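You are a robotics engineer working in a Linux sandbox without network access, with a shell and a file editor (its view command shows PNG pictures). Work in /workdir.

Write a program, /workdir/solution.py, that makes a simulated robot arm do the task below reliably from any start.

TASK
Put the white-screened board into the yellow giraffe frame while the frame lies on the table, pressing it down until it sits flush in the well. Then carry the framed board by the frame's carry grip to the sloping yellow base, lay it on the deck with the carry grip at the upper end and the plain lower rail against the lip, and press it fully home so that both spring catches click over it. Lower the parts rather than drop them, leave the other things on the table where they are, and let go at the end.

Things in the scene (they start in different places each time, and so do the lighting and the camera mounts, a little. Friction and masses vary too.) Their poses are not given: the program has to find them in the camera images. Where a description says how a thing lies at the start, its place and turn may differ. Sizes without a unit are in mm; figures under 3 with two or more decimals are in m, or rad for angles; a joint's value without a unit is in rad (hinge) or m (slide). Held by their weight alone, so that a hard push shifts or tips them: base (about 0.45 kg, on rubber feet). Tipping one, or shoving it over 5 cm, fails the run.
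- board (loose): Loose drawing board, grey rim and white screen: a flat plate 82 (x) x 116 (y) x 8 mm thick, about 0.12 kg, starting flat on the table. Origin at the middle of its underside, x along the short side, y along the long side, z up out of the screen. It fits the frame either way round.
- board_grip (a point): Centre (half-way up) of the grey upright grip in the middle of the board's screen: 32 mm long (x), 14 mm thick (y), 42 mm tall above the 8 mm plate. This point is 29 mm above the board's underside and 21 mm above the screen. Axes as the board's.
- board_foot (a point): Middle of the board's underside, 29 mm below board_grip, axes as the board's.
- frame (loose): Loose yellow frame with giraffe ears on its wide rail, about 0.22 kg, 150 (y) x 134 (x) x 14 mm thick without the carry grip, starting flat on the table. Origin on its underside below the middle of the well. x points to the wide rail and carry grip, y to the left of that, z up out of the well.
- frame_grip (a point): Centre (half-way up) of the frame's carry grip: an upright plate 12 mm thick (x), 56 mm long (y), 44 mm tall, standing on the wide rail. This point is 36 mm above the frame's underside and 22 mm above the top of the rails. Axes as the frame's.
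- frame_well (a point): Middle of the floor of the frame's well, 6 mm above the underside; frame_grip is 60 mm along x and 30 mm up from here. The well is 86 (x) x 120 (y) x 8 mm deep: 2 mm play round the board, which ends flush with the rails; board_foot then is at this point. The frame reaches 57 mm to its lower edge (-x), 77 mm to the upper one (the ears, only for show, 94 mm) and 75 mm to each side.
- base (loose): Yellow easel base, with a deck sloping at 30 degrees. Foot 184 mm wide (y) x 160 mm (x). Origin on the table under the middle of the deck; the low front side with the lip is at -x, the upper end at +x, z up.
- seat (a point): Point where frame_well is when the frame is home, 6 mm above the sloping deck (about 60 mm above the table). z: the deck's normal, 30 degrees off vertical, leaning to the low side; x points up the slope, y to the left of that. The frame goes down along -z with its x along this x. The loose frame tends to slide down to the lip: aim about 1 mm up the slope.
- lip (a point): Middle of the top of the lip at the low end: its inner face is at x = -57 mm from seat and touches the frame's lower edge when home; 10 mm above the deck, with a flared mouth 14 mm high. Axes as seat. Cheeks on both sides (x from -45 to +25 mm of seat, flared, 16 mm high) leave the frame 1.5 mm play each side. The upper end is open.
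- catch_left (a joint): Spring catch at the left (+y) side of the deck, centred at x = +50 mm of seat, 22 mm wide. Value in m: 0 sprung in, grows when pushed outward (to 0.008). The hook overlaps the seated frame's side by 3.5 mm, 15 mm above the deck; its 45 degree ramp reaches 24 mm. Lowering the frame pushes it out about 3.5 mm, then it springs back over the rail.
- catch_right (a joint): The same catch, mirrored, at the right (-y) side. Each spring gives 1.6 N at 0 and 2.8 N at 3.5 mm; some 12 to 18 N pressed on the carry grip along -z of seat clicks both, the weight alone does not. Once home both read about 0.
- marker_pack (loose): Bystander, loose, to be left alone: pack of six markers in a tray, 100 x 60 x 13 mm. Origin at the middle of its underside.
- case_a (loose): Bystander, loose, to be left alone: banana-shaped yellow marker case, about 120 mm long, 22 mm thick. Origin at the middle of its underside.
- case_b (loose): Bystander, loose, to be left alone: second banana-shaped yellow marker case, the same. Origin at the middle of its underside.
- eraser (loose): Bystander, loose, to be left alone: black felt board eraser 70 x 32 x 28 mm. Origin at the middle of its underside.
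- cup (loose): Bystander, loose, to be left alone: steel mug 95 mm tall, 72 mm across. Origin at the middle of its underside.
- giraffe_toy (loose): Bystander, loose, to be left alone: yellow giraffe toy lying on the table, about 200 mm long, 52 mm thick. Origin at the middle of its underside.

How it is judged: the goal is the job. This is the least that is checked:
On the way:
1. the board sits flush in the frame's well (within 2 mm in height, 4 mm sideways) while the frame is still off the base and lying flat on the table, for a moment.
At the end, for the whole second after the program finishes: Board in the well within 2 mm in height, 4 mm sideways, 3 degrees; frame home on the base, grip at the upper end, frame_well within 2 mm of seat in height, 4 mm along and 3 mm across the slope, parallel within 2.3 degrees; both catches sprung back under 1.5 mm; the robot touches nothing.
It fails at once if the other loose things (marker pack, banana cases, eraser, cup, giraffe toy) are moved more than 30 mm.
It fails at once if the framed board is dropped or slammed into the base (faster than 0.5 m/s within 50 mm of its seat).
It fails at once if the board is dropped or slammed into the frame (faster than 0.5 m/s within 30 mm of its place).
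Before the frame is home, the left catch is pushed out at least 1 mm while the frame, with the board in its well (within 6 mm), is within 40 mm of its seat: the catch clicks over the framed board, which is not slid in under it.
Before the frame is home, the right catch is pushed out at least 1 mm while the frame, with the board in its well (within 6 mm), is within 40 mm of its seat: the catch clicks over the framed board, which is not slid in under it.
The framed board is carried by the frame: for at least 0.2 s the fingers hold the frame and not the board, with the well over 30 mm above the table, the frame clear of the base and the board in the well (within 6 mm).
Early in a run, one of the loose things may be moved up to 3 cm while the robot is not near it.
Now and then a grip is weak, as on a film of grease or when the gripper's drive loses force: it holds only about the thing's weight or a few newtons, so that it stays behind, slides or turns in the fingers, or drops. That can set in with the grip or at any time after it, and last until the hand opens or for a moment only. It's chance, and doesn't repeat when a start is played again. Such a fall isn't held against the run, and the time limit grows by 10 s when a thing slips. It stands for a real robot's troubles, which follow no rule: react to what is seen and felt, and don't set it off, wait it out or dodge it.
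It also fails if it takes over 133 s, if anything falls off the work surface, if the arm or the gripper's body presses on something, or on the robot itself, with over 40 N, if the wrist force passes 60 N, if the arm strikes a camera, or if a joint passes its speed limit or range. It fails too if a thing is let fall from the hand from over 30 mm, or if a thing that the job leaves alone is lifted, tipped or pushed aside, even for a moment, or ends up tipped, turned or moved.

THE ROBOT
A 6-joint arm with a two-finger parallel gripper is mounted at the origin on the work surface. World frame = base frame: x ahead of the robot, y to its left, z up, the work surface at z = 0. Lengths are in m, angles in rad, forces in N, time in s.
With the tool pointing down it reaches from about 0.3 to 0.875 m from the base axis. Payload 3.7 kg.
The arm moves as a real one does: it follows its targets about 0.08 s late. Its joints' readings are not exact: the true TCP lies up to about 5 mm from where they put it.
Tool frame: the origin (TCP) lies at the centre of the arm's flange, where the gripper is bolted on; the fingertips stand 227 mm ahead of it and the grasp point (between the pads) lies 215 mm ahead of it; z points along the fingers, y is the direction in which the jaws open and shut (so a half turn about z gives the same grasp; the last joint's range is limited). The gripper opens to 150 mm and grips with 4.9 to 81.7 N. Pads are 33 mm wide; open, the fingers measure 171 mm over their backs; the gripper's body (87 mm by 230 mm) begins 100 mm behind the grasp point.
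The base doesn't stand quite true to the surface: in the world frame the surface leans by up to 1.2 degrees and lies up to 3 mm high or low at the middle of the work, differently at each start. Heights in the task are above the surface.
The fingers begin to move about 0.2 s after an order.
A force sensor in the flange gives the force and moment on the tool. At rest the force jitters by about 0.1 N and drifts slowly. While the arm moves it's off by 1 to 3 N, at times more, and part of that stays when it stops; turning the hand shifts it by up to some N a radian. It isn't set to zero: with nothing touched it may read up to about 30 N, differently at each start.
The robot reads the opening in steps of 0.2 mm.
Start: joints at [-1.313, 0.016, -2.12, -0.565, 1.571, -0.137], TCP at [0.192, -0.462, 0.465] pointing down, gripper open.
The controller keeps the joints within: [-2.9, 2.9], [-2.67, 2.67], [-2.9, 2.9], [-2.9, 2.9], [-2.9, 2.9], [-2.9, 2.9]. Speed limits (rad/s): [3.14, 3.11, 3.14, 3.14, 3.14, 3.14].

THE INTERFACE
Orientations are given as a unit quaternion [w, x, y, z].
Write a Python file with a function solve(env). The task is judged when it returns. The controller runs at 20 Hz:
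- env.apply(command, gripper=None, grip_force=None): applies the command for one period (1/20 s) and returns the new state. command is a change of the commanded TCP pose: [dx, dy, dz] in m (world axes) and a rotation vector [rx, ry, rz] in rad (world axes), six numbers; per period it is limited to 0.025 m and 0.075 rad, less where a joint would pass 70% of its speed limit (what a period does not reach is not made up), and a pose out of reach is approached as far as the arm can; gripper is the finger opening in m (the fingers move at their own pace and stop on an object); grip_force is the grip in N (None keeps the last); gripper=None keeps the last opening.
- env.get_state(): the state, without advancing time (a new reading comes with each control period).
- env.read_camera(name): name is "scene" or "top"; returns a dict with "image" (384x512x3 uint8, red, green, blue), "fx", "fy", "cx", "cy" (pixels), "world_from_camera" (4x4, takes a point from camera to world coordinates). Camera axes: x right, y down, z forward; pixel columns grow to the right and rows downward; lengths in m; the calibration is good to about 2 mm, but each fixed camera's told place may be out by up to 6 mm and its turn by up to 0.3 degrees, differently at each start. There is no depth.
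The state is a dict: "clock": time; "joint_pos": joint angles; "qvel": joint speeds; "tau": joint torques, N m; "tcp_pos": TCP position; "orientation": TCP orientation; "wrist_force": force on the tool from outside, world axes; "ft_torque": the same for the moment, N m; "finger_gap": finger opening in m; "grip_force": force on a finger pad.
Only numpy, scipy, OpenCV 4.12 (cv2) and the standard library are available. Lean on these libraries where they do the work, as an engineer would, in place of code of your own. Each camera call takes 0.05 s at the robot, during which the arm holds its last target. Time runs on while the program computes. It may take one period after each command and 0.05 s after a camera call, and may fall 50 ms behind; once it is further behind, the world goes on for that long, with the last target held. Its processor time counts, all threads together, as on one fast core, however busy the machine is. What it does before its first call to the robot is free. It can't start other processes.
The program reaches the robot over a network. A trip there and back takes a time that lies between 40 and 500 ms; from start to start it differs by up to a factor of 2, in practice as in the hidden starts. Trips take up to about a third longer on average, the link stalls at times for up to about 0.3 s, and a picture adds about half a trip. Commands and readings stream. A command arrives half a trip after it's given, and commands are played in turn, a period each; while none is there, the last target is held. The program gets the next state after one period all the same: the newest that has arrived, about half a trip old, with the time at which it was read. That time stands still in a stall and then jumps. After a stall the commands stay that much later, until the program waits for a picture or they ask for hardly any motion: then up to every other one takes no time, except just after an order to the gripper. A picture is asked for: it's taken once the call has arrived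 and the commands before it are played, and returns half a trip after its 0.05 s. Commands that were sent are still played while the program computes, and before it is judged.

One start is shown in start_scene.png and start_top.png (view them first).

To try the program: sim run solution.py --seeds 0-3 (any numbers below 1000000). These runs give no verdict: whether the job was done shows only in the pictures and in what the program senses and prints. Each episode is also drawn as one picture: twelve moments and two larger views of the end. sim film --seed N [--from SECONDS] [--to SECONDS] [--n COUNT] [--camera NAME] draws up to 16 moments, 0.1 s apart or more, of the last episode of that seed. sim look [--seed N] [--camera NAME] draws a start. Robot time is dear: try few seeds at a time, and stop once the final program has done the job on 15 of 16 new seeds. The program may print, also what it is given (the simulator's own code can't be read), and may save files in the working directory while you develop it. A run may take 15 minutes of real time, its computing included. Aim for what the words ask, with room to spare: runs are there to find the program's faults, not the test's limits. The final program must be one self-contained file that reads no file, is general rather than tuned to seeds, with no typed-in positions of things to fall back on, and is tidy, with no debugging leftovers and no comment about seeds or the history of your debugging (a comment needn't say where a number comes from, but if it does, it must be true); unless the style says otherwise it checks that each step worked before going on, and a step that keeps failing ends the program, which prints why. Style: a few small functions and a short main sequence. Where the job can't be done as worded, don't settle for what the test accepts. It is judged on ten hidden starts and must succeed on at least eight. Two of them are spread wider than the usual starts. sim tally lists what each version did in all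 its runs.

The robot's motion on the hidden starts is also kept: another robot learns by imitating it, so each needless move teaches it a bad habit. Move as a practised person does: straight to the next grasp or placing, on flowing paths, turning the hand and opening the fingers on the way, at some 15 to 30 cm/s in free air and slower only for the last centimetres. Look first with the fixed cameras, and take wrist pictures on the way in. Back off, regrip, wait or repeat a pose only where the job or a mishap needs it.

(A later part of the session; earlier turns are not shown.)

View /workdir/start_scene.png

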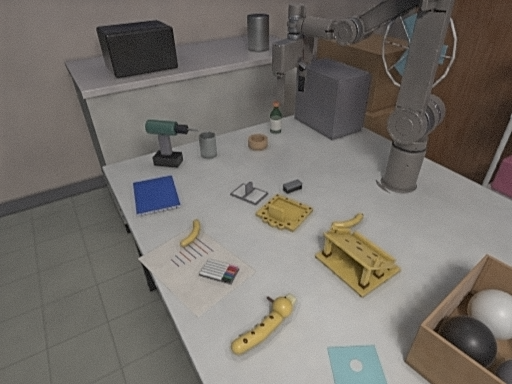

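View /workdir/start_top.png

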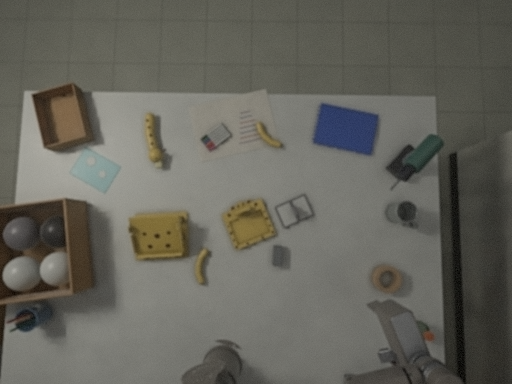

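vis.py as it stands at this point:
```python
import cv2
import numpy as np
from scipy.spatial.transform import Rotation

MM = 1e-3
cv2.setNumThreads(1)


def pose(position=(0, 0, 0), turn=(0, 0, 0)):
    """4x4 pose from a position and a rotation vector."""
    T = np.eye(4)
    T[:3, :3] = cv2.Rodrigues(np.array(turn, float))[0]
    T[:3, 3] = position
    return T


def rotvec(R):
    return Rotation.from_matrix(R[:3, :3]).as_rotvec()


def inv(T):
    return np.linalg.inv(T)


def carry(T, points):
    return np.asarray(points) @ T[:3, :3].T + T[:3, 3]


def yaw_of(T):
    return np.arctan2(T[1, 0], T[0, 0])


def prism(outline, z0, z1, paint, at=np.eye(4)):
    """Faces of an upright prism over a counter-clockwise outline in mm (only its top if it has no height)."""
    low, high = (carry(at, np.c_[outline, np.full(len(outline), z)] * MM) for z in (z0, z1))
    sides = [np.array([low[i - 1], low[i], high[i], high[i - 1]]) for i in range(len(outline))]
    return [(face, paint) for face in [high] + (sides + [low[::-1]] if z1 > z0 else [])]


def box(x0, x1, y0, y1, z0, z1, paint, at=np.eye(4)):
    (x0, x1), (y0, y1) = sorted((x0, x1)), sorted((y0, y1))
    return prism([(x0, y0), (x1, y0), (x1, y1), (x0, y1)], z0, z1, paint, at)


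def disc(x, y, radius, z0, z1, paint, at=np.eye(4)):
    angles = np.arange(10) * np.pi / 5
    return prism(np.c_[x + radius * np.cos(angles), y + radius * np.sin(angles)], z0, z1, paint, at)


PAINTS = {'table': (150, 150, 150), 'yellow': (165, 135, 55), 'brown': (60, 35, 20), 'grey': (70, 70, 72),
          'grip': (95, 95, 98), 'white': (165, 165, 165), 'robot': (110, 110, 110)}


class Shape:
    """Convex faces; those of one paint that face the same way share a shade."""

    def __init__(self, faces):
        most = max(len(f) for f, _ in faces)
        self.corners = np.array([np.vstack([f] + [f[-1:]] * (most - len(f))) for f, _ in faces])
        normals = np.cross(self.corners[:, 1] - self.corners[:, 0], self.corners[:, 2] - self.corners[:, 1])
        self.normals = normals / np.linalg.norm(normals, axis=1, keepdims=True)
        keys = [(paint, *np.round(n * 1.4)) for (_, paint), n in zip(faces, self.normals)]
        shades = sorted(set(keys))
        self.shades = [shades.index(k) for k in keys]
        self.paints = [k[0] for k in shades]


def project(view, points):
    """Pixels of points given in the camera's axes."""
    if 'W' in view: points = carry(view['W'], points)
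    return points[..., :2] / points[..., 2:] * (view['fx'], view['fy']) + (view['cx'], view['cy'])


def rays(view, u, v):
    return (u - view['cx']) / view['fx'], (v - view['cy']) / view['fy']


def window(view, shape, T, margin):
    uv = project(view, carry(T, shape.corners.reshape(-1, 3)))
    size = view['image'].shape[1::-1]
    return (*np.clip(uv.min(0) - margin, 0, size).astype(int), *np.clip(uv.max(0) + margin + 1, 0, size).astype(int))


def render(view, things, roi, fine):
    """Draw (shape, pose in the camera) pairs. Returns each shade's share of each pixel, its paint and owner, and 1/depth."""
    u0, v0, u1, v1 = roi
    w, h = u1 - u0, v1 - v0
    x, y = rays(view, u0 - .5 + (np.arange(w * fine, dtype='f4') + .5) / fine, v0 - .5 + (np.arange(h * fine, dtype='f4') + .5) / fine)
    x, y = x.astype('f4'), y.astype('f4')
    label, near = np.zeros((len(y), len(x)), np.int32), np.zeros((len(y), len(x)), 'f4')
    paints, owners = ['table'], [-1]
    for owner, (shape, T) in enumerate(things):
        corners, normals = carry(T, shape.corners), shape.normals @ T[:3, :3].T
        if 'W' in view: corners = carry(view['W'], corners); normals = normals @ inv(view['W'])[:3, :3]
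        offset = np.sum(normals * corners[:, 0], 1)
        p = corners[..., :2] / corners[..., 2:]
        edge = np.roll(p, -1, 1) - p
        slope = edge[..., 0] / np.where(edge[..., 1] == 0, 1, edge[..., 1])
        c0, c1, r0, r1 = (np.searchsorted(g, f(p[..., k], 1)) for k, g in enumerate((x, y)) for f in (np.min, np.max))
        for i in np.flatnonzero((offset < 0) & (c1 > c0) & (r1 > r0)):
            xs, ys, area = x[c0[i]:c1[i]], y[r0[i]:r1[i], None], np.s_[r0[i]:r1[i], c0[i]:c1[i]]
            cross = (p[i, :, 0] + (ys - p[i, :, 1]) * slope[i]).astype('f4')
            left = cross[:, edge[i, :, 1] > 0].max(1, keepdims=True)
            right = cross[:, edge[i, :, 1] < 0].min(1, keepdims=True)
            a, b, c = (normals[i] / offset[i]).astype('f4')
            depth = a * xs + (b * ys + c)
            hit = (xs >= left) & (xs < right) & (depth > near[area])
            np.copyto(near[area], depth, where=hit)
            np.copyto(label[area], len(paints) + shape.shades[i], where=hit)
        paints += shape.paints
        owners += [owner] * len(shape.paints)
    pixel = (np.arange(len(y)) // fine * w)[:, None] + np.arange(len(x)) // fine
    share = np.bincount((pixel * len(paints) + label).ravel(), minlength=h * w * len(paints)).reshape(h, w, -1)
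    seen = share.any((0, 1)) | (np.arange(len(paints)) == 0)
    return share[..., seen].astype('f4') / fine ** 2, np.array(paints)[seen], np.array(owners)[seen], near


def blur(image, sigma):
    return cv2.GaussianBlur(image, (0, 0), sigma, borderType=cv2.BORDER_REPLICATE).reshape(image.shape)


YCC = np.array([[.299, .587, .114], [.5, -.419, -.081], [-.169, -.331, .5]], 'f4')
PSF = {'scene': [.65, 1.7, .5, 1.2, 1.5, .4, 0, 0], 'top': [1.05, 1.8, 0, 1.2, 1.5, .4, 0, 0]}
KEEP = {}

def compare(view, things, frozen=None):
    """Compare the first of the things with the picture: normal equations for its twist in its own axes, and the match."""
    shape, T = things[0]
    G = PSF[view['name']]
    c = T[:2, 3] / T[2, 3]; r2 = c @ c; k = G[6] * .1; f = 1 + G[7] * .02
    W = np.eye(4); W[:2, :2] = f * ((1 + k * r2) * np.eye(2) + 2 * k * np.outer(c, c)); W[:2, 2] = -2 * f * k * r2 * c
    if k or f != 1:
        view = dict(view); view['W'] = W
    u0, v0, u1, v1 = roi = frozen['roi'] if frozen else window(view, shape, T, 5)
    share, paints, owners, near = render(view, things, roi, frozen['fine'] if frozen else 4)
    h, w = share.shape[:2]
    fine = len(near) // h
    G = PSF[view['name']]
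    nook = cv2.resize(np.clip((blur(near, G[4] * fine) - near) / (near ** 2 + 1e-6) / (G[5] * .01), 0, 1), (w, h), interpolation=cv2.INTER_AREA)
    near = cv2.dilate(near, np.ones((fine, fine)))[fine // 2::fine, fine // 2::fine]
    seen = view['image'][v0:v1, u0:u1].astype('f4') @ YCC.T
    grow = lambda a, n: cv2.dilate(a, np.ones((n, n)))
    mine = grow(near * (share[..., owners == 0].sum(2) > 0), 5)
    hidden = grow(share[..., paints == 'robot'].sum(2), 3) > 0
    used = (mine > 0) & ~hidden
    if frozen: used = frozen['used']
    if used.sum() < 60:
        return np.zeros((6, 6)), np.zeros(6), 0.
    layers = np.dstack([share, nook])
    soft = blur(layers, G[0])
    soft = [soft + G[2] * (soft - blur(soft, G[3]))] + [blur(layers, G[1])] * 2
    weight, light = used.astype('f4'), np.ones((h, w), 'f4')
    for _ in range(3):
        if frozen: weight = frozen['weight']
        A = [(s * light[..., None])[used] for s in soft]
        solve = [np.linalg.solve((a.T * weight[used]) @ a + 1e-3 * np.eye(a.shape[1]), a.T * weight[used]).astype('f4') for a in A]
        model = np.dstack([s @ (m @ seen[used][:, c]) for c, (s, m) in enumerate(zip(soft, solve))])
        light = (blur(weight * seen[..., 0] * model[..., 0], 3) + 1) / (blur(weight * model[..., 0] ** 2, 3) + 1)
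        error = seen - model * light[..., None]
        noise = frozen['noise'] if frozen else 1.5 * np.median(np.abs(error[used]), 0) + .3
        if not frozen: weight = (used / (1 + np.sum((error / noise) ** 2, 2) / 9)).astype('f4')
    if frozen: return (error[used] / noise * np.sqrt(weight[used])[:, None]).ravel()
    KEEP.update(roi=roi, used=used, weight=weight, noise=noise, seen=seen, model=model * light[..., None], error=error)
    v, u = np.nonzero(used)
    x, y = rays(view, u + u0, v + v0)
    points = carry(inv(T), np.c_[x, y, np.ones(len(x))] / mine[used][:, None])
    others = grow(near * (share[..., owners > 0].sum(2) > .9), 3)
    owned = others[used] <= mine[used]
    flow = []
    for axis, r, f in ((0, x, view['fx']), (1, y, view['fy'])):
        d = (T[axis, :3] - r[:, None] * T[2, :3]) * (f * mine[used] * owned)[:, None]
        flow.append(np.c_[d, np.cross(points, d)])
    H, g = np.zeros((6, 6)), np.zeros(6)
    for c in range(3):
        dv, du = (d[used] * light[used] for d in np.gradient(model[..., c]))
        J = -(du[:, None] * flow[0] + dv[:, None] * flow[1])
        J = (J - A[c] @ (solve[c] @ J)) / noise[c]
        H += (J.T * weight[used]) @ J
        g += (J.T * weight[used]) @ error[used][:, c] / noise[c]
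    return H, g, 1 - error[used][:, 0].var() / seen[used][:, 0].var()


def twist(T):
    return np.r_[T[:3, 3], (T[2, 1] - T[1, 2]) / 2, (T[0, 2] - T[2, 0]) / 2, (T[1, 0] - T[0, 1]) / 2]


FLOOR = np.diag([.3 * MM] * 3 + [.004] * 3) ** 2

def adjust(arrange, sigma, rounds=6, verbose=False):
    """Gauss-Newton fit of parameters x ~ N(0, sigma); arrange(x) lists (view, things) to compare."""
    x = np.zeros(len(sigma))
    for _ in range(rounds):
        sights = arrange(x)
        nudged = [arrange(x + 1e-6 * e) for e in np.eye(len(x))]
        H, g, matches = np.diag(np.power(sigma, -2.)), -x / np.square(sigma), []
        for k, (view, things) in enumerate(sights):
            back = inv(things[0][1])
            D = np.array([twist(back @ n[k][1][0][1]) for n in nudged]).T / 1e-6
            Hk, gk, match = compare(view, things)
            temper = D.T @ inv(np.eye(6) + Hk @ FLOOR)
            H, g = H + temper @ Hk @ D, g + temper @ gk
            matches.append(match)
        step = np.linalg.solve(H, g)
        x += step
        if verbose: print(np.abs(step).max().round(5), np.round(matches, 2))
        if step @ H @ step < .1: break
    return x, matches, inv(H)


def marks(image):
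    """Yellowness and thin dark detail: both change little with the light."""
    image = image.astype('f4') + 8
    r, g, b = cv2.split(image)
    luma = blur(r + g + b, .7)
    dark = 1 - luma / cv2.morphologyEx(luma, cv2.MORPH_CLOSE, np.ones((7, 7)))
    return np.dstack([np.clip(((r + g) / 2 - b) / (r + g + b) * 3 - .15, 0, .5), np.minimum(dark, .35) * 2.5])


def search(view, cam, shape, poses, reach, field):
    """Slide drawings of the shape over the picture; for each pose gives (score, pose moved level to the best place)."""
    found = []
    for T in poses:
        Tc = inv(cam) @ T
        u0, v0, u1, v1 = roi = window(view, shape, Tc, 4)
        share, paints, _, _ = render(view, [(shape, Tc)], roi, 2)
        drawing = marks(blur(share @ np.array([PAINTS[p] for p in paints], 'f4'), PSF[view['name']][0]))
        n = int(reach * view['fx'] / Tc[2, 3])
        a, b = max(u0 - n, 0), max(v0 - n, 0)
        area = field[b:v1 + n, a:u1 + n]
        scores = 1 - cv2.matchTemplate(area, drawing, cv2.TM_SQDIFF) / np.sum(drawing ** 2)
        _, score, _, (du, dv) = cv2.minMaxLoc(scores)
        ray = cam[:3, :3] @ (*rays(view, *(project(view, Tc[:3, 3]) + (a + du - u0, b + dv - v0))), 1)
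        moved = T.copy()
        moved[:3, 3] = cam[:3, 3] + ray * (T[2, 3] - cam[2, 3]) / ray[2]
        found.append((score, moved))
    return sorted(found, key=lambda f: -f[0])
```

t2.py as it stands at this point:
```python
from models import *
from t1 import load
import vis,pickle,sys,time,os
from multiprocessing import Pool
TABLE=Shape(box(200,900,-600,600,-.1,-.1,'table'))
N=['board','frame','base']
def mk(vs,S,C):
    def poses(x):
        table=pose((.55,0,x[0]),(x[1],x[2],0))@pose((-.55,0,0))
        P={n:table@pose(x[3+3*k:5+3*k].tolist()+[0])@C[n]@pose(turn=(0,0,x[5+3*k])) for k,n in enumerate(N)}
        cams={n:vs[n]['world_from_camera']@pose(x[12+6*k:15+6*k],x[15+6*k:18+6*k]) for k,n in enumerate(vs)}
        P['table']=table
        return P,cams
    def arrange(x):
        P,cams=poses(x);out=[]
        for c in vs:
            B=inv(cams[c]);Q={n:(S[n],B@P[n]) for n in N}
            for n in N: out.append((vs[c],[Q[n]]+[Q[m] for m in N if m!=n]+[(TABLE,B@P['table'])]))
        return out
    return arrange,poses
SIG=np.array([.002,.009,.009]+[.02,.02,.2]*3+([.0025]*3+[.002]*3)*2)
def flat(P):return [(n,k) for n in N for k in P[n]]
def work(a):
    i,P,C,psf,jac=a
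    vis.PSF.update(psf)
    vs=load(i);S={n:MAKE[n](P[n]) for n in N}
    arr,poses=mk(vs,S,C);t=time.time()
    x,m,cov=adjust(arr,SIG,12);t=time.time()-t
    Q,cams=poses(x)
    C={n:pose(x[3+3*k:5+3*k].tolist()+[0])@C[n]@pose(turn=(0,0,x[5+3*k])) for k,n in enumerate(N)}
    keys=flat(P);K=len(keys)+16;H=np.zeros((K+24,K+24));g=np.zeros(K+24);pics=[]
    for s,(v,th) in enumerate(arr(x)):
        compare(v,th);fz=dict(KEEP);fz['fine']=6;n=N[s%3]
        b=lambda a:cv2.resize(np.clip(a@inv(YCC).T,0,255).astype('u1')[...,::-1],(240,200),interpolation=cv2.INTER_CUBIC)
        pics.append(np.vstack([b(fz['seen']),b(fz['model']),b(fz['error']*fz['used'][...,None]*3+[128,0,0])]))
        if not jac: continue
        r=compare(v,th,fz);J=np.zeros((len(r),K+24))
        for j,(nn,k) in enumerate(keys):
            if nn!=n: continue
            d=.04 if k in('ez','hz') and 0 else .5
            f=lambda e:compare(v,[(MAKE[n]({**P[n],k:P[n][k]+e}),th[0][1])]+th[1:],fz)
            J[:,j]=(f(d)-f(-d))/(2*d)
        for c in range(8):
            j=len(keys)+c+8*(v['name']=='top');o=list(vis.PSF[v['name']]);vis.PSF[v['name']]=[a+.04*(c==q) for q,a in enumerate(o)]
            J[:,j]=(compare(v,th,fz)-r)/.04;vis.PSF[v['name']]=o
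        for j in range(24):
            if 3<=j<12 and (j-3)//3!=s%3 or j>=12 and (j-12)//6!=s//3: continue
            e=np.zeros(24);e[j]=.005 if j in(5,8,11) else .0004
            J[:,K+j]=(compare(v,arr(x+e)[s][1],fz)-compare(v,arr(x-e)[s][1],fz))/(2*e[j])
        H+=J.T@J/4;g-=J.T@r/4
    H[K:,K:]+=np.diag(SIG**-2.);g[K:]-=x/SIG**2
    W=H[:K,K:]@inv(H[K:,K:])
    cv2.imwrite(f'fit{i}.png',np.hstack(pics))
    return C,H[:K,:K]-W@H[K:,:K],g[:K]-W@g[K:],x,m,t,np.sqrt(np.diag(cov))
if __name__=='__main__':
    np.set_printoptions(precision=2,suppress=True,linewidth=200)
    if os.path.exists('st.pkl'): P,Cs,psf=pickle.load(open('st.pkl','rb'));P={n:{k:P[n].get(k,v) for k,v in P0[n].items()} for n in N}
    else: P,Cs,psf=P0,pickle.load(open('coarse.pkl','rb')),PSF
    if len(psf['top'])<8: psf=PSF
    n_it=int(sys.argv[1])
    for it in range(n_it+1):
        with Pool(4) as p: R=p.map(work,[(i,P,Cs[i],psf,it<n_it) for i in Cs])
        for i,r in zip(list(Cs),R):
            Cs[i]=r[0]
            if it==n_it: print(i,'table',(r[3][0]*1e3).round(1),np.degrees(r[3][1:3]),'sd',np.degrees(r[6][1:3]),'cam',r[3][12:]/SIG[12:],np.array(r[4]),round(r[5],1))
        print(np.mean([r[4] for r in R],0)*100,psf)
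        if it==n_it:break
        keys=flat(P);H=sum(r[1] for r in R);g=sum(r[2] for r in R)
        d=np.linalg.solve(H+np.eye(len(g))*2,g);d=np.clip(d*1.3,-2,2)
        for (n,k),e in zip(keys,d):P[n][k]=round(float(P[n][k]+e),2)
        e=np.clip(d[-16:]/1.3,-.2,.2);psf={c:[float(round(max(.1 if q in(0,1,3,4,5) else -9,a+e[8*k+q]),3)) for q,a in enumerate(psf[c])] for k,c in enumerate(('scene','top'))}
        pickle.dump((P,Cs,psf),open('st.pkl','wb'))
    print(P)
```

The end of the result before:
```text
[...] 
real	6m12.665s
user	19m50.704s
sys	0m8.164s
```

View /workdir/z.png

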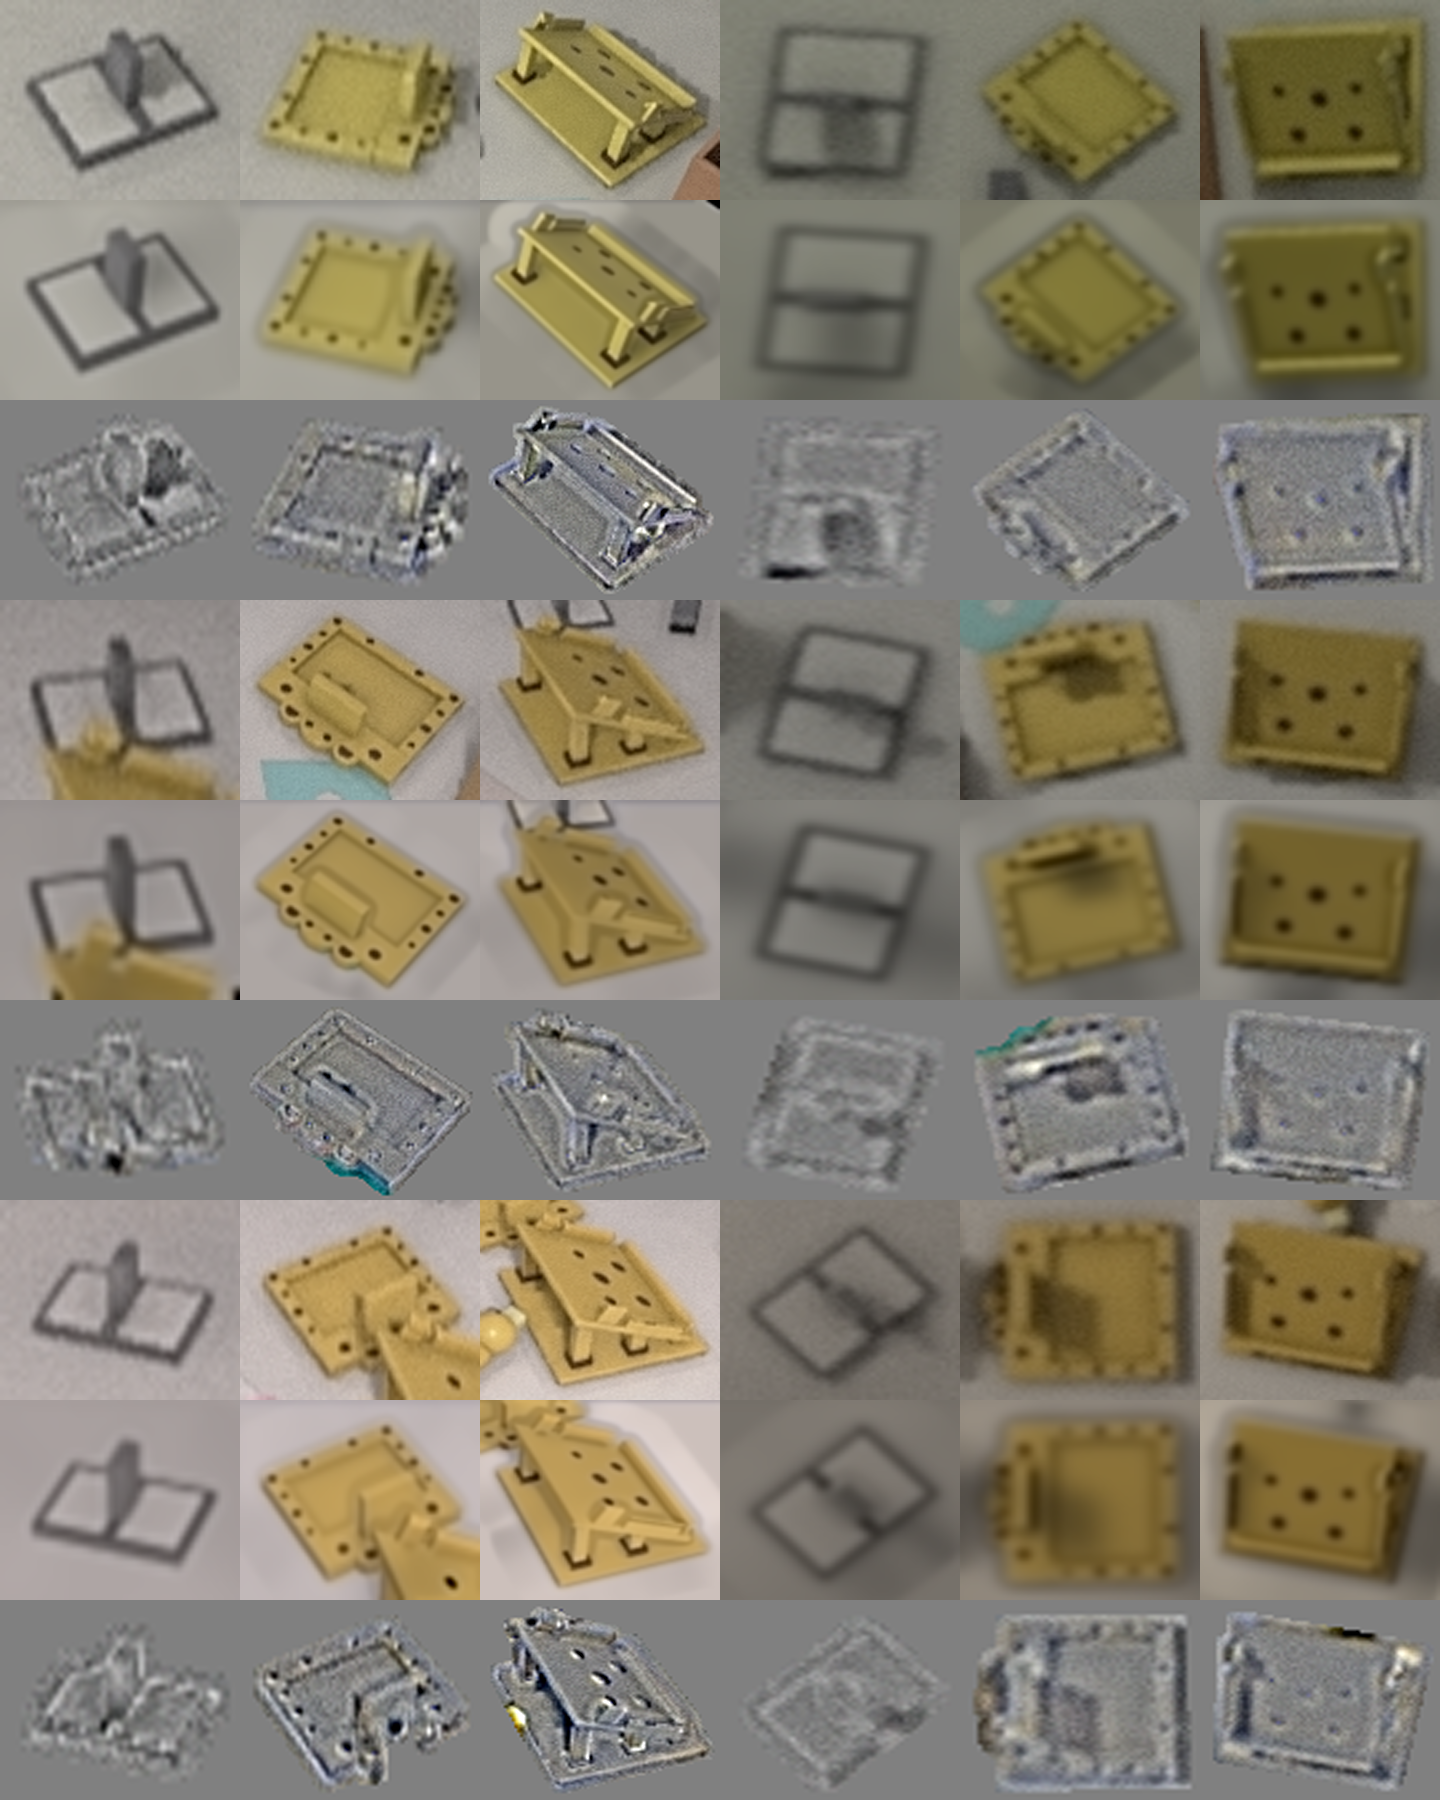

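```bash
cd /workdir; python3 - <<'E'
s=open('vis.py').read()
s=s.replace("""            temper = D.T @ inv(np.eye(6) + Hk @ FLOOR)""","""            depth = np.r_[back[:3, 3] * .008, 0, 0, 0]
            temper = D.T @ inv(np.eye(6) + Hk @ (FLOOR + np.outer(depth, depth)))""")
s=s.replace("[.004] * 3","[.007] * 3")
s=s.replace("PSF = {'scene': [.65, 1.7, .5, 1.2, 1.5, .4, 0, 0], 'top': [1.05, 1.8, 0, 1.2, 1.5, .4, 0, 0]}","PSF = {'scene': [.72, 2.05, 1.1, 1.1, 1.7, .23, 0, 0], 'top': [1.25, 2.25, .6, 1.1, 1.9, .22, 0, 0]}")
open('vis.py','w').write(s)
import pickle,vis
P,C,psf=pickle.load(open('st.pkl','rb'));pickle.dump((P,C,vis.PSF),open('st.pkl','wb'))
E
cat > t3.py <<'E'
from t2 import *
np.set_printoptions(precision=2,suppress=True,linewidth=200)
P,Cs,psf=pickle.load(open('st.pkl','rb'));S={n:MAKE[n](P[n]) for n in N}
for i in range(10):
    vs=load(i);arr,poses=mk(vs,S,Cs[i]);x,m,cov=adjust(arr,SIG,12)
    o=[]
    for v,th in arr(x):
        y,m,c=adjust(lambda y:[(v,[(th[0][0],th[0][1]@pose((y[0],y[1],0),(0,0,y[2])))]+th[1:])],np.array([.02,.02,.2]),12)
        o.append(y*[1e3,1e3,57.3])
    print(i,np.round(x[0]*1e3,1),np.degrees(x[1:3]),'cam',np.abs(x[12:]/SIG[12:]).max().round(1),*o)
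E
export OMP_NUM_THREADS=1 OPENBLAS_NUM_THREADS=1; python3 t3.py
```

```text
0 2.4 [0.96 0.36] cam 1.4 [0.24 0.   0.02] [-0.68 -0.02 -0.07] [0.27 0.38 0.  ] [-0.18  0.1  -0.06] [ 0.46 -0.12  0.05] [-0.15 -0.21 -0.02]
1 0.0 [0.25 0.94] cam 1.5 [-0.19  0.13 -0.04] [-0.03 -0.08  0.1 ] [ 0.11  0.15 -0.13] [ 0.11 -0.08  0.04] [ 0.06  0.09 -0.13] [-0.1  -0.12  0.14]
2 -0.8 [ 1.29 -0.06] cam 1.4 [ 0.14 -0.33 -0.3 ] [-0.02 -0.45  0.15] [ 0.01 -0.38 -0.18] [-0.05  0.29  0.33] [ 0.03  0.39 -0.14] [-0.05  0.11  0.12]
3 0.1 [ 0.08 -1.  ] cam 1.2 [-0.47  0.68  0.25] [ 0.32 -0.47  0.02] [ 0.03  0.24 -0.08] [ 0.35 -0.25 -0.3 ] [-0.07  0.11 -0.  ] [ 0.04 -0.22  0.07]
4 0.3 [-0.06  0.76] cam 1.1 [-0.07 -0.09  0.42] [ 0.31 -0.42  0.12] [ 0.17 -0.41 -0.06] [ 0.14  0.05 -0.46] [-0.21  0.34 -0.13] [-0.17  0.09  0.02]
5 0.9 [0.73 0.48] cam 1.4 [-0.45  0.42 -0.23] [-0.54 -0.05  0.03] [ 0.96  0.81 -0.08] [ 0.15 -0.38  0.12] [ 0.43 -0.04 -0.02] [-3.26 -1.26  0.14]
6 1.0 [0.35 1.14] cam 1.4 [-0.03 -0.21 -0.08] [-0.23 -0.22 -0.19] [ 0.05 -0.45 -0.04] [-0.06  0.01  0.16] [0.21 0.22 0.23] [-0.2   0.36  0.06]
7 1.0 [ 0.7  -0.34] cam 0.7 [-0.02  0.19 -0.05] [ 0.07  0.01 -0.15] [-0.    0.05 -0.04] [-0.   -0.05  0.1 ] [-0.02 -0.02  0.14] [ 0.   -0.05  0.04]
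8 0.9 [-0.21  0.54] cam 0.8 [-0.03  0.08  0.05] [-0.   -0.03 -0.01] [-0.02  0.2   0.13] [ 0.04 -0.08 -0.03] [0.   0.04 0.01] [ 0.05 -0.12 -0.14]
9 0.5 [0.08 1.78] cam 1.7 [ 0.55  0.04 -0.13] [-0.74  0.63 -0.16] [ 0.19  0.64 -0.2 ] [-0.22  0.1   0.14] [ 0.3  -0.28  0.09] [-0.3  -0.58  0.21]
```

```bash
cd /workdir; sed -i 's/for c in range(8):/for c in ():/' t2.py; export OMP_NUM_THREADS=1 OPENBLAS_NUM_THREADS=1; python3 t2.py 5 | cut -c1-2500; python3 t3.py;  python3 -c "
import cv2,numpy as np
cv2.imwrite('z.png',np.vstack([cv2.imread(f'fit{i}.png') for i in (3,5,9)]))"
```

View /workdir/z.png

```text
[92.87 82.91 86.44 91.97 83.32 88.  ] {'scene': [0.72, 2.05, 1.1, 1.1, 1.7, 0.23, 0, 0], 'top': [1.25, 2.25, 0.6, 1.1, 1.9, 0.22, 0, 0]}
[92.77 82.9  86.48 92.   83.39 88.06] {'scene': [0.72, 2.05, 1.1, 1.1, 1.7, 0.23, 0.0, 0.0], 'top': [1.25, 2.25, 0.6, 1.1, 1.9, 0.22, 0.0, 0.0]}
[92.79 82.92 86.45 92.01 83.37 88.1 ] {'scene': [0.72, 2.05, 1.1, 1.1, 1.7, 0.23, 0.0, 0.0], 'top': [1.25, 2.25, 0.6, 1.1, 1.9, 0.22, 0.0, 0.0]}
[92.76 82.86 86.42 92.   83.38 88.11] {'scene': [0.72, 2.05, 1.1, 1.1, 1.7, 0.23, 0.0, 0.0], 'top': [1.25, 2.25, 0.6, 1.1, 1.9, 0.22, 0.0, 0.0]}
[92.76 82.79 86.41 92.01 83.38 88.08] {'scene': [0.72, 2.05, 1.1, 1.1, 1.7, 0.23, 0.0, 0.0], 'top': [1.25, 2.25, 0.6, 1.1, 1.9, 0.22, 0.0, 0.0]}
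0 table 2.3 [0.94 0.38] sd [0.15 0.17] cam [-1.28  0.99  0.03 -1.14 -0.88 -0.56 -0.14  1.45  0.45 -0.69  0.91 -0.06] [0.95 0.86 0.9  0.91 0.81 0.91] 0.6
1 table -0.1 [0.25 0.93] sd [0.14 0.18] cam [ 0.83 -0.29 -0.2   0.52  0.95 -0.35  0.41 -0.68  0.38  1.52  0.47  0.06] [0.94 0.86 0.84 0.89 0.88 0.86] 0.5
2 table -0.9 [ 1.29 -0.09] sd [0.13 0.15] cam [-1.38 -1.33 -0.28  0.08 -1.1  -1.01 -1.21  0.92  0.58 -0.76  0.9   0.23] [0.9  0.77 0.84 0.92 0.88 0.86] 0.5
3 table -0.1 [ 0.06 -0.98] sd [0.14 0.18] cam [ 0.   -0.34  0.18  1.2   0.12  0.47 -0.29 -0.18  0.13 -0.05 -1.2  -0.32] [0.94 0.85 0.88 0.93 0.82 0.91] 0.4
4 table 0.2 [-0.04  0.77] sd [0.14 0.18] cam [-0.29  0.6   1.02 -1.13  0.72  0.32 -0.58 -0.12 -0.95  0.37 -0.01 -1.05] [0.92 0.88 0.86 0.92 0.81 0.85] 0.4
5 table 0.8 [0.75 0.57] sd [0.14 0.17] cam [ 0.44  0.75  0.12  0.25  1.29  1.41  0.52 -0.25 -0.11  0.43 -0.44 -1.43] [0.92 0.86 0.86 0.94 0.82 0.89] 0.5
6 table 0.8 [0.35 1.15] sd [0.15 0.17] cam [ 0.26  0.45  0.98  0.06  0.54 -0.01 -0.3  -0.52 -0.38  1.38 -0.41 -0.2 ] [0.9  0.84 0.9  0.93 0.86 0.88] 0.5
7 table 0.9 [ 0.67 -0.36] sd [0.13 0.16] cam [-0.6   0.15  0.53 -0.15 -0.64 -0.03 -0.61  0.35  0.11 -0.51 -0.22  0.05] [0.93 0.84 0.87 0.91 0.83 0.91] 0.3
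8 table 0.8 [-0.22  0.48] sd [0.14 0.18] cam [-0.01 -0.44  0.06  0.6   0.25 -0.22 -0.27 -0.09  0.83  0.67 -0.26 -0.08] [0.93 0.76 0.88 0.9  0.82 0.9 ] 0.3
9 table 0.3 [0.09 1.71] sd [0.15 0.18] cam [-1.69  0.1   0.16  0.43 -0.51 -1.22 -0.87  1.45 -0.12  1.06 -0.48 -0.19] [0.94 0.77 0.81 0.94 0.83 0.85] 0.6
[92.77 82.81 86.37 92.01 83.4  88.14] {'scene': [0.72, 2.05, 1.1, 1.1, 1.7, 0.23, 0.0, 0.0], 'top': [1.25, 2.25, 0.6, 1.1, 1.9, 0.22, 0.0, 0.0]}
{'board': {'px': 35.76, 'py0': 4.88, 'py1': 52.7}, 'frame': {'s0x': -48.19, 's0y': -67.23, 's0r': 4.71, 's1x': -22.22, 's1y': -67.15, 's1r': 3.68, 's2x': 3.78, 's2y': -67.29, 's2r': 4.5, 's3x': 29.9, 's3y': -66.91, 's3r': 3.16, 's4x': 63.73, 's4y': -50.25, 's4r': 5.6, 's5x': -50.4, 's5y': -28.34, 's5r': 4.21, 's6x': -50.57, 's6y': 27.72, 's6r': 4.29, 's7x': -48.15, 's7y': 67.12, 's7r': 4.75, 's8x': -22.22, 's8y': 67.06, 's8r': 3.63, 's9x': 3.87, 's9y': 66.83, 's9r': 4.64, 's10x': 29.75, 's10y': 67.07, 's10r': 2.94, 's11x': 63.91, 's11y': 49.88, 's11r': 5.62, 's12x': 81.2, 's12y': -10.38, 's12r': 3.66, 's13x': 80.85, 's13y': 10.07, 's13r': 3.67, 'ex': 76.66, 'ey': 29.95, 'er': 14.49, 'ez': 12.06, 'ix': 80.79, 'ir': 6.32, 'hx': 71.33, 'hr': 23.45, 'hz': 12.73, 'sz': 14.02, 'iz': 1.12}, 'base': {'s0x': 21.17, 's0y': -38.79, 's0r': 5.61, 's1x': -28.88, 's1y': -28.85, 's1r': 7.38, 's2x': 11.13, 's2y': 1.1, 's2r': 8.28, 's3x': 21.13, 's3y': 41.17, 's3r': 5.63, 's4x': -29.05, 's4y': 30.98, 's4r': 7.36, 'fx0': -70.29, 'fx1': 86.92, 'fy': 91.36, 'fz0': -0.98, 'fz1': 11.42, 'dx0': -65.33, 'dx1': 82.59, 'dy': 82.64, 'dt': 6.08, 'dz': 54.01, 'l0': 60.03, 'l1': 0.21, 'ly': 69.93, 'lw': 6.71, 'hw': 11.13, 'hz': 17.46, 'lipy': 74.93, 'lipt': 5.02, 'liph': 16.52, 'cht': 6.25, 'chh': 16.59, 'cy0': 75.37, 'cy1': 81.63, 'ch': 24.7, 'sz': 1.76, 'lfx': 6.8, 'lfz': 13.85, 'lft': -0.24, 'cfx': 2.93, 'cfz': 10.68, 'cft': 3.82, 'kt': 5.0, 'kz': 19.4, 'ky': 73.39, 'kx': 11.06, 'chx0': -44.05, 'chx1': 25.24}}
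0 2.3 [0.94 0.38] cam 1.5 [ 0.24 -0.01  0.04] [-0.74 -0.09 -0.09] [ 0.25  0.44 -0.  ] [-0.2   0.09 -0.05] [ 0.52 -0.13  0.12] [-0.12 -0.27 -0.02]
1 -0.1 [0.25 0.93] cam 1.5 [-0.26  0.16 -0.12] [ 0.   -0.13  0.11] [ 0.12  0.16 -0.17] [ 0.13 -0.06  0.04] [ 0.02  0.07 -0.13] [-0.09 -0.23  0.12]
2 -0.9 [ 1.29 -0.09] cam 1.4 [ 0.16 -0.34 -0.28] [ 0.01 -0.44  0.15] [ 0.03 -0.38 -0.19] [-0.07  0.29  0.34] [ 0.02  0.37 -0.16] [-0.06  0.1   0.15]
3 -0.1 [ 0.06 -0.98] cam 1.2 [-0.5   0.67  0.25] [ 0.32 -0.5   0.04] [ 0.01  0.23 -0.08] [ 0.36 -0.25 -0.27] [-0.11  0.12 -0.01] [ 0.01 -0.38  0.09]
4 0.2 [-0.04  0.77] cam 1.1 [-0.06 -0.11  0.38] [ 0.34 -0.35  0.1 ] [ 0.2  -0.38 -0.07] [ 0.13  0.08 -0.46] [-0.19  0.34 -0.13] [-0.15  0.01  0.03]
5 0.8 [0.75 0.57] cam 1.4 [-0.52  0.48 -0.28] [-0.58 -0.03  0.02] [ 1.08  0.9  -0.09] [ 0.17 -0.45  0.15] [ 0.47 -0.02 -0.03] [-2.85 -1.05  0.16]
6 0.8 [0.35 1.15] cam 1.4 [-0.04 -0.14 -0.11] [-0.22 -0.18 -0.2 ] [ 0.1  -0.44 -0.05] [-0.06  0.06  0.14] [0.2  0.21 0.2 ] [-0.18  0.33  0.09]
7 0.9 [ 0.67 -0.36] cam 0.6 [ 0.    0.11 -0.09] [ 0.01 -0.02 -0.14] [-0.02  0.03 -0.04] [ 0.03 -0.04  0.1 ] [-0.01 -0.01  0.16] [ 0.02 -0.05  0.06]
8 0.8 [-0.22  0.48] cam 0.8 [-0.03  0.15  0.04] [-0.07 -0.04 -0.01] [-0.07  0.32  0.11] [ 0.05 -0.13 -0.02] [ 0.04  0.08 -0.  ] [ 0.07 -0.23 -0.12]
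9 0.3 [0.09 1.71] cam 1.7 [ 0.52  0.03 -0.1 ] [-0.77  0.62 -0.15] [ 0.15  0.61 -0.18] [-0.2   0.08  0.14] [ 0.44 -0.33  0.18] [-0.2  -0.49  0.2 ]
```

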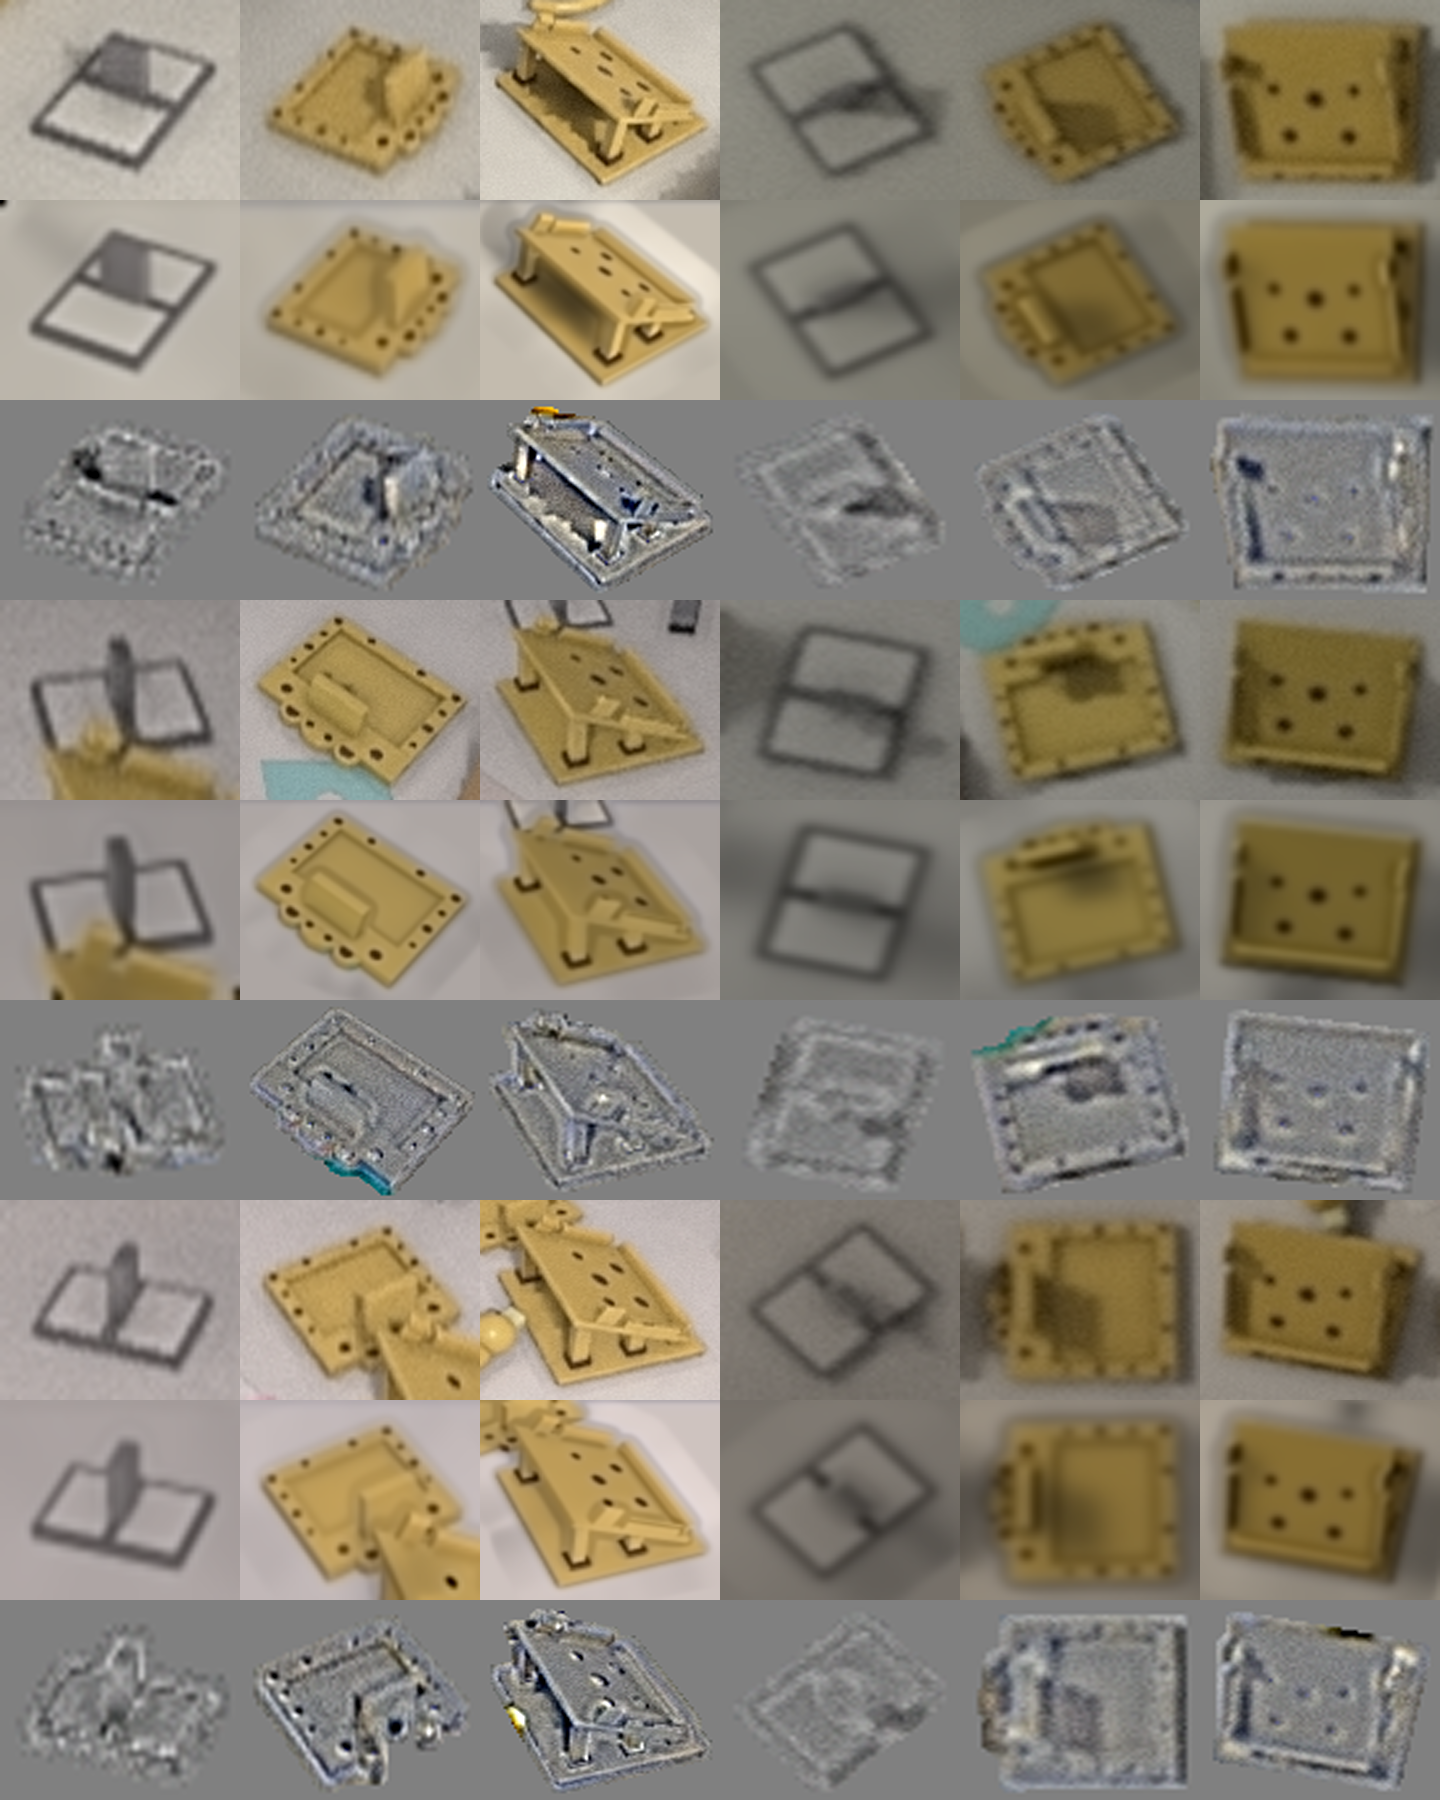

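```bash
cd /workdir; python3 - <<'E'
s=open('vis.py').read()
s=s.replace("""        if not frozen: weight = (used / (1 + np.sum((error / noise) ** 2, 2) / 9)).astype('f4')
""","""        if not frozen:
            noise = noise * (1, OPT['ch'], OPT['ch'])
            slack = noise ** 2 + OPT['gr'] ** 2 * steep
            weight = (used / (1 + np.sum(error ** 2 / slack, 2) / OPT['c'])).astype('f4')
""")
s=s.replace("    weight, light = used","    steep = sum(d ** 2 for d in np.gradient(seen, axis=(0, 1)))\n    weight, light = used")
s=s.replace("KEEP = {}","KEEP = {}\nOPT=dict(ch=3,gr=.5,c=9,tol=.03)").replace("step < .1","step < OPT['tol']")
open('vis.py','w').write(s)
E
cat > t4.py <<'E'
from t2 import *
np.set_printoptions(precision=2,suppress=True,linewidth=200)
P,Cs,psf=pickle.load(open('st.pkl','rb'));S={n:MAKE[n](P[n]) for n in N}
def one(a):
    i,opt=a;vis.OPT.update(opt);rng=np.random.default_rng(i)
    vs=load(i);arr,poses=mk(vs,S,Cs[i]);x,m,cov=adjust(arr,SIG,20)
    o=[];sp=[]
    for v,th in arr(x):
        ys=[]
        for k in range(4):
            d=np.array([np.cos(k*1.57)*.004,np.sin(k*1.57)*.004,.05*(-1)**k])
            y,m,c=adjust(lambda y:[(v,[(th[0][0],th[0][1]@pose((y[0]+d[0],y[1]+d[1],0),(0,0,y[2]+d[2])))]+th[1:])],np.array([.02,.02,.2]),12)
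            ys.append((y+d)*[1e3,1e3,57.3])
        o.append(np.mean(ys,0));sp.append(np.linalg.norm(np.std(ys,0)[:2]))
    return np.array(o),sp,np.degrees(np.hypot(*x[1:3])),np.sum((x[12:]/SIG[12:])**2)
for opt in eval(sys.argv[1]):
    with Pool(4) as p:R=p.map(one,[(i,opt) for i in range(10)])
    o=np.array([r[0] for r in R]);print(opt,'\n rms xy',np.sqrt((o[...,:2]**2).sum(2).mean(0)),'yaw',o[...,2].std(0),'spread',np.mean([r[1] for r in R],0),np.max([r[1] for r in R],0),'\n tilt',np.array([r[2] for r in R]),'chi',np.array([r[3] for r in R]))
E
export OMP_NUM_THREADS=1 OPENBLAS_NUM_THREADS=1; python3 t4.py "[dict(ch=1,gr=0),dict(ch=3,gr=0),dict(ch=3,gr=.5),dict(ch=8,gr=.5),dict(ch=3,gr=1.5),dict(ch=3,gr=.5,c=4)]"
```

```text
{'ch': 1, 'gr': 0} 
 rms xy [0.46 0.53 0.6  0.27 0.35 1.06] yaw [0.28 0.11 0.09 0.24 0.13 0.09] spread [0.02 0.02 0.02 0.01 0.01 0.04] [0.06 0.04 0.03 0.03 0.04 0.15] 
 tilt [1.02 0.95 1.29 0.99 0.79 0.95 1.21 0.77 0.53 1.75] chi [ 8.69  5.36 10.21  3.46  5.85  7.24  4.21  1.96  1.95  9.27]
{'ch': 3, 'gr': 0} 
 rms xy [0.51 0.53 0.99 0.29 0.39 0.97] yaw [0.22 0.11 0.06 0.24 0.13 0.14] spread [0.02 0.01 0.06 0.02 0.01 0.05] [0.03 0.02 0.11 0.03 0.02 0.09] 
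 tilt [0.78 1.02 1.26 0.92 0.78 1.06 1.18 0.67 0.56 1.03] chi [7.66 5.73 9.13 4.5  4.44 7.67 3.32 1.72 2.11 4.93]
{'ch': 3, 'gr': 0.5} 
 rms xy [0.47 0.51 0.92 0.27 0.39 0.93] yaw [0.21 0.11 0.06 0.24 0.14 0.14] spread [0.02 0.01 0.03 0.01 0.01 0.03] [0.03 0.02 0.06 0.03 0.03 0.06] 
 tilt [0.77 1.04 1.29 0.94 0.79 1.03 1.23 0.63 0.58 1.03] chi [ 7.51  6.21 10.25  4.46  4.61  7.69  3.88  1.75  2.3   5.34]
{'ch': 8, 'gr': 0.5} 
 rms xy [0.5  0.52 1.23 0.28 0.44 0.86] yaw [0.21 0.12 0.11 0.25 0.17 0.25] spread [0.01 0.02 0.07 0.01 0.03 0.06] [0.03 0.05 0.19 0.03 0.04 0.15] 
 tilt [0.72 1.15 1.34 0.88 0.86 1.06 1.23 0.6  0.66 0.88] chi [7.6  6.7  9.61 5.13 4.54 8.91 3.36 1.78 2.69 5.  ]
{'ch': 3, 'gr': 1.5} 
 rms xy [0.48 0.51 0.89 0.28 0.37 0.79] yaw [0.21 0.12 0.06 0.25 0.15 0.14] spread [0.03 0.01 0.02 0.01 0.01 0.03] [0.08 0.03 0.06 0.02 0.02 0.09] 
 tilt [0.78 1.07 1.3  0.94 0.7  1.06 1.28 0.6  0.62 1.05] chi [ 7.5   6.57 10.54  4.53  4.55  7.51  4.46  1.78  2.49  5.73]
{'ch': 3, 'gr': 0.5, 'c': 4} 
 rms xy [0.46 0.49 0.91 0.28 0.4  1.  ] yaw [0.19 0.1  0.07 0.25 0.13 0.14] spread [0.02 0.01 0.05 0.01 0.01 0.04] [0.06 0.03 0.08 0.03 0.04 0.12] 
 tilt [0.73 1.03 1.28 0.95 0.79 1.   1.16 0.65 0.54 1.  ] chi [7.55 5.95 9.64 4.37 4.74 7.48 3.14 1.75 2.1  4.95]
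```

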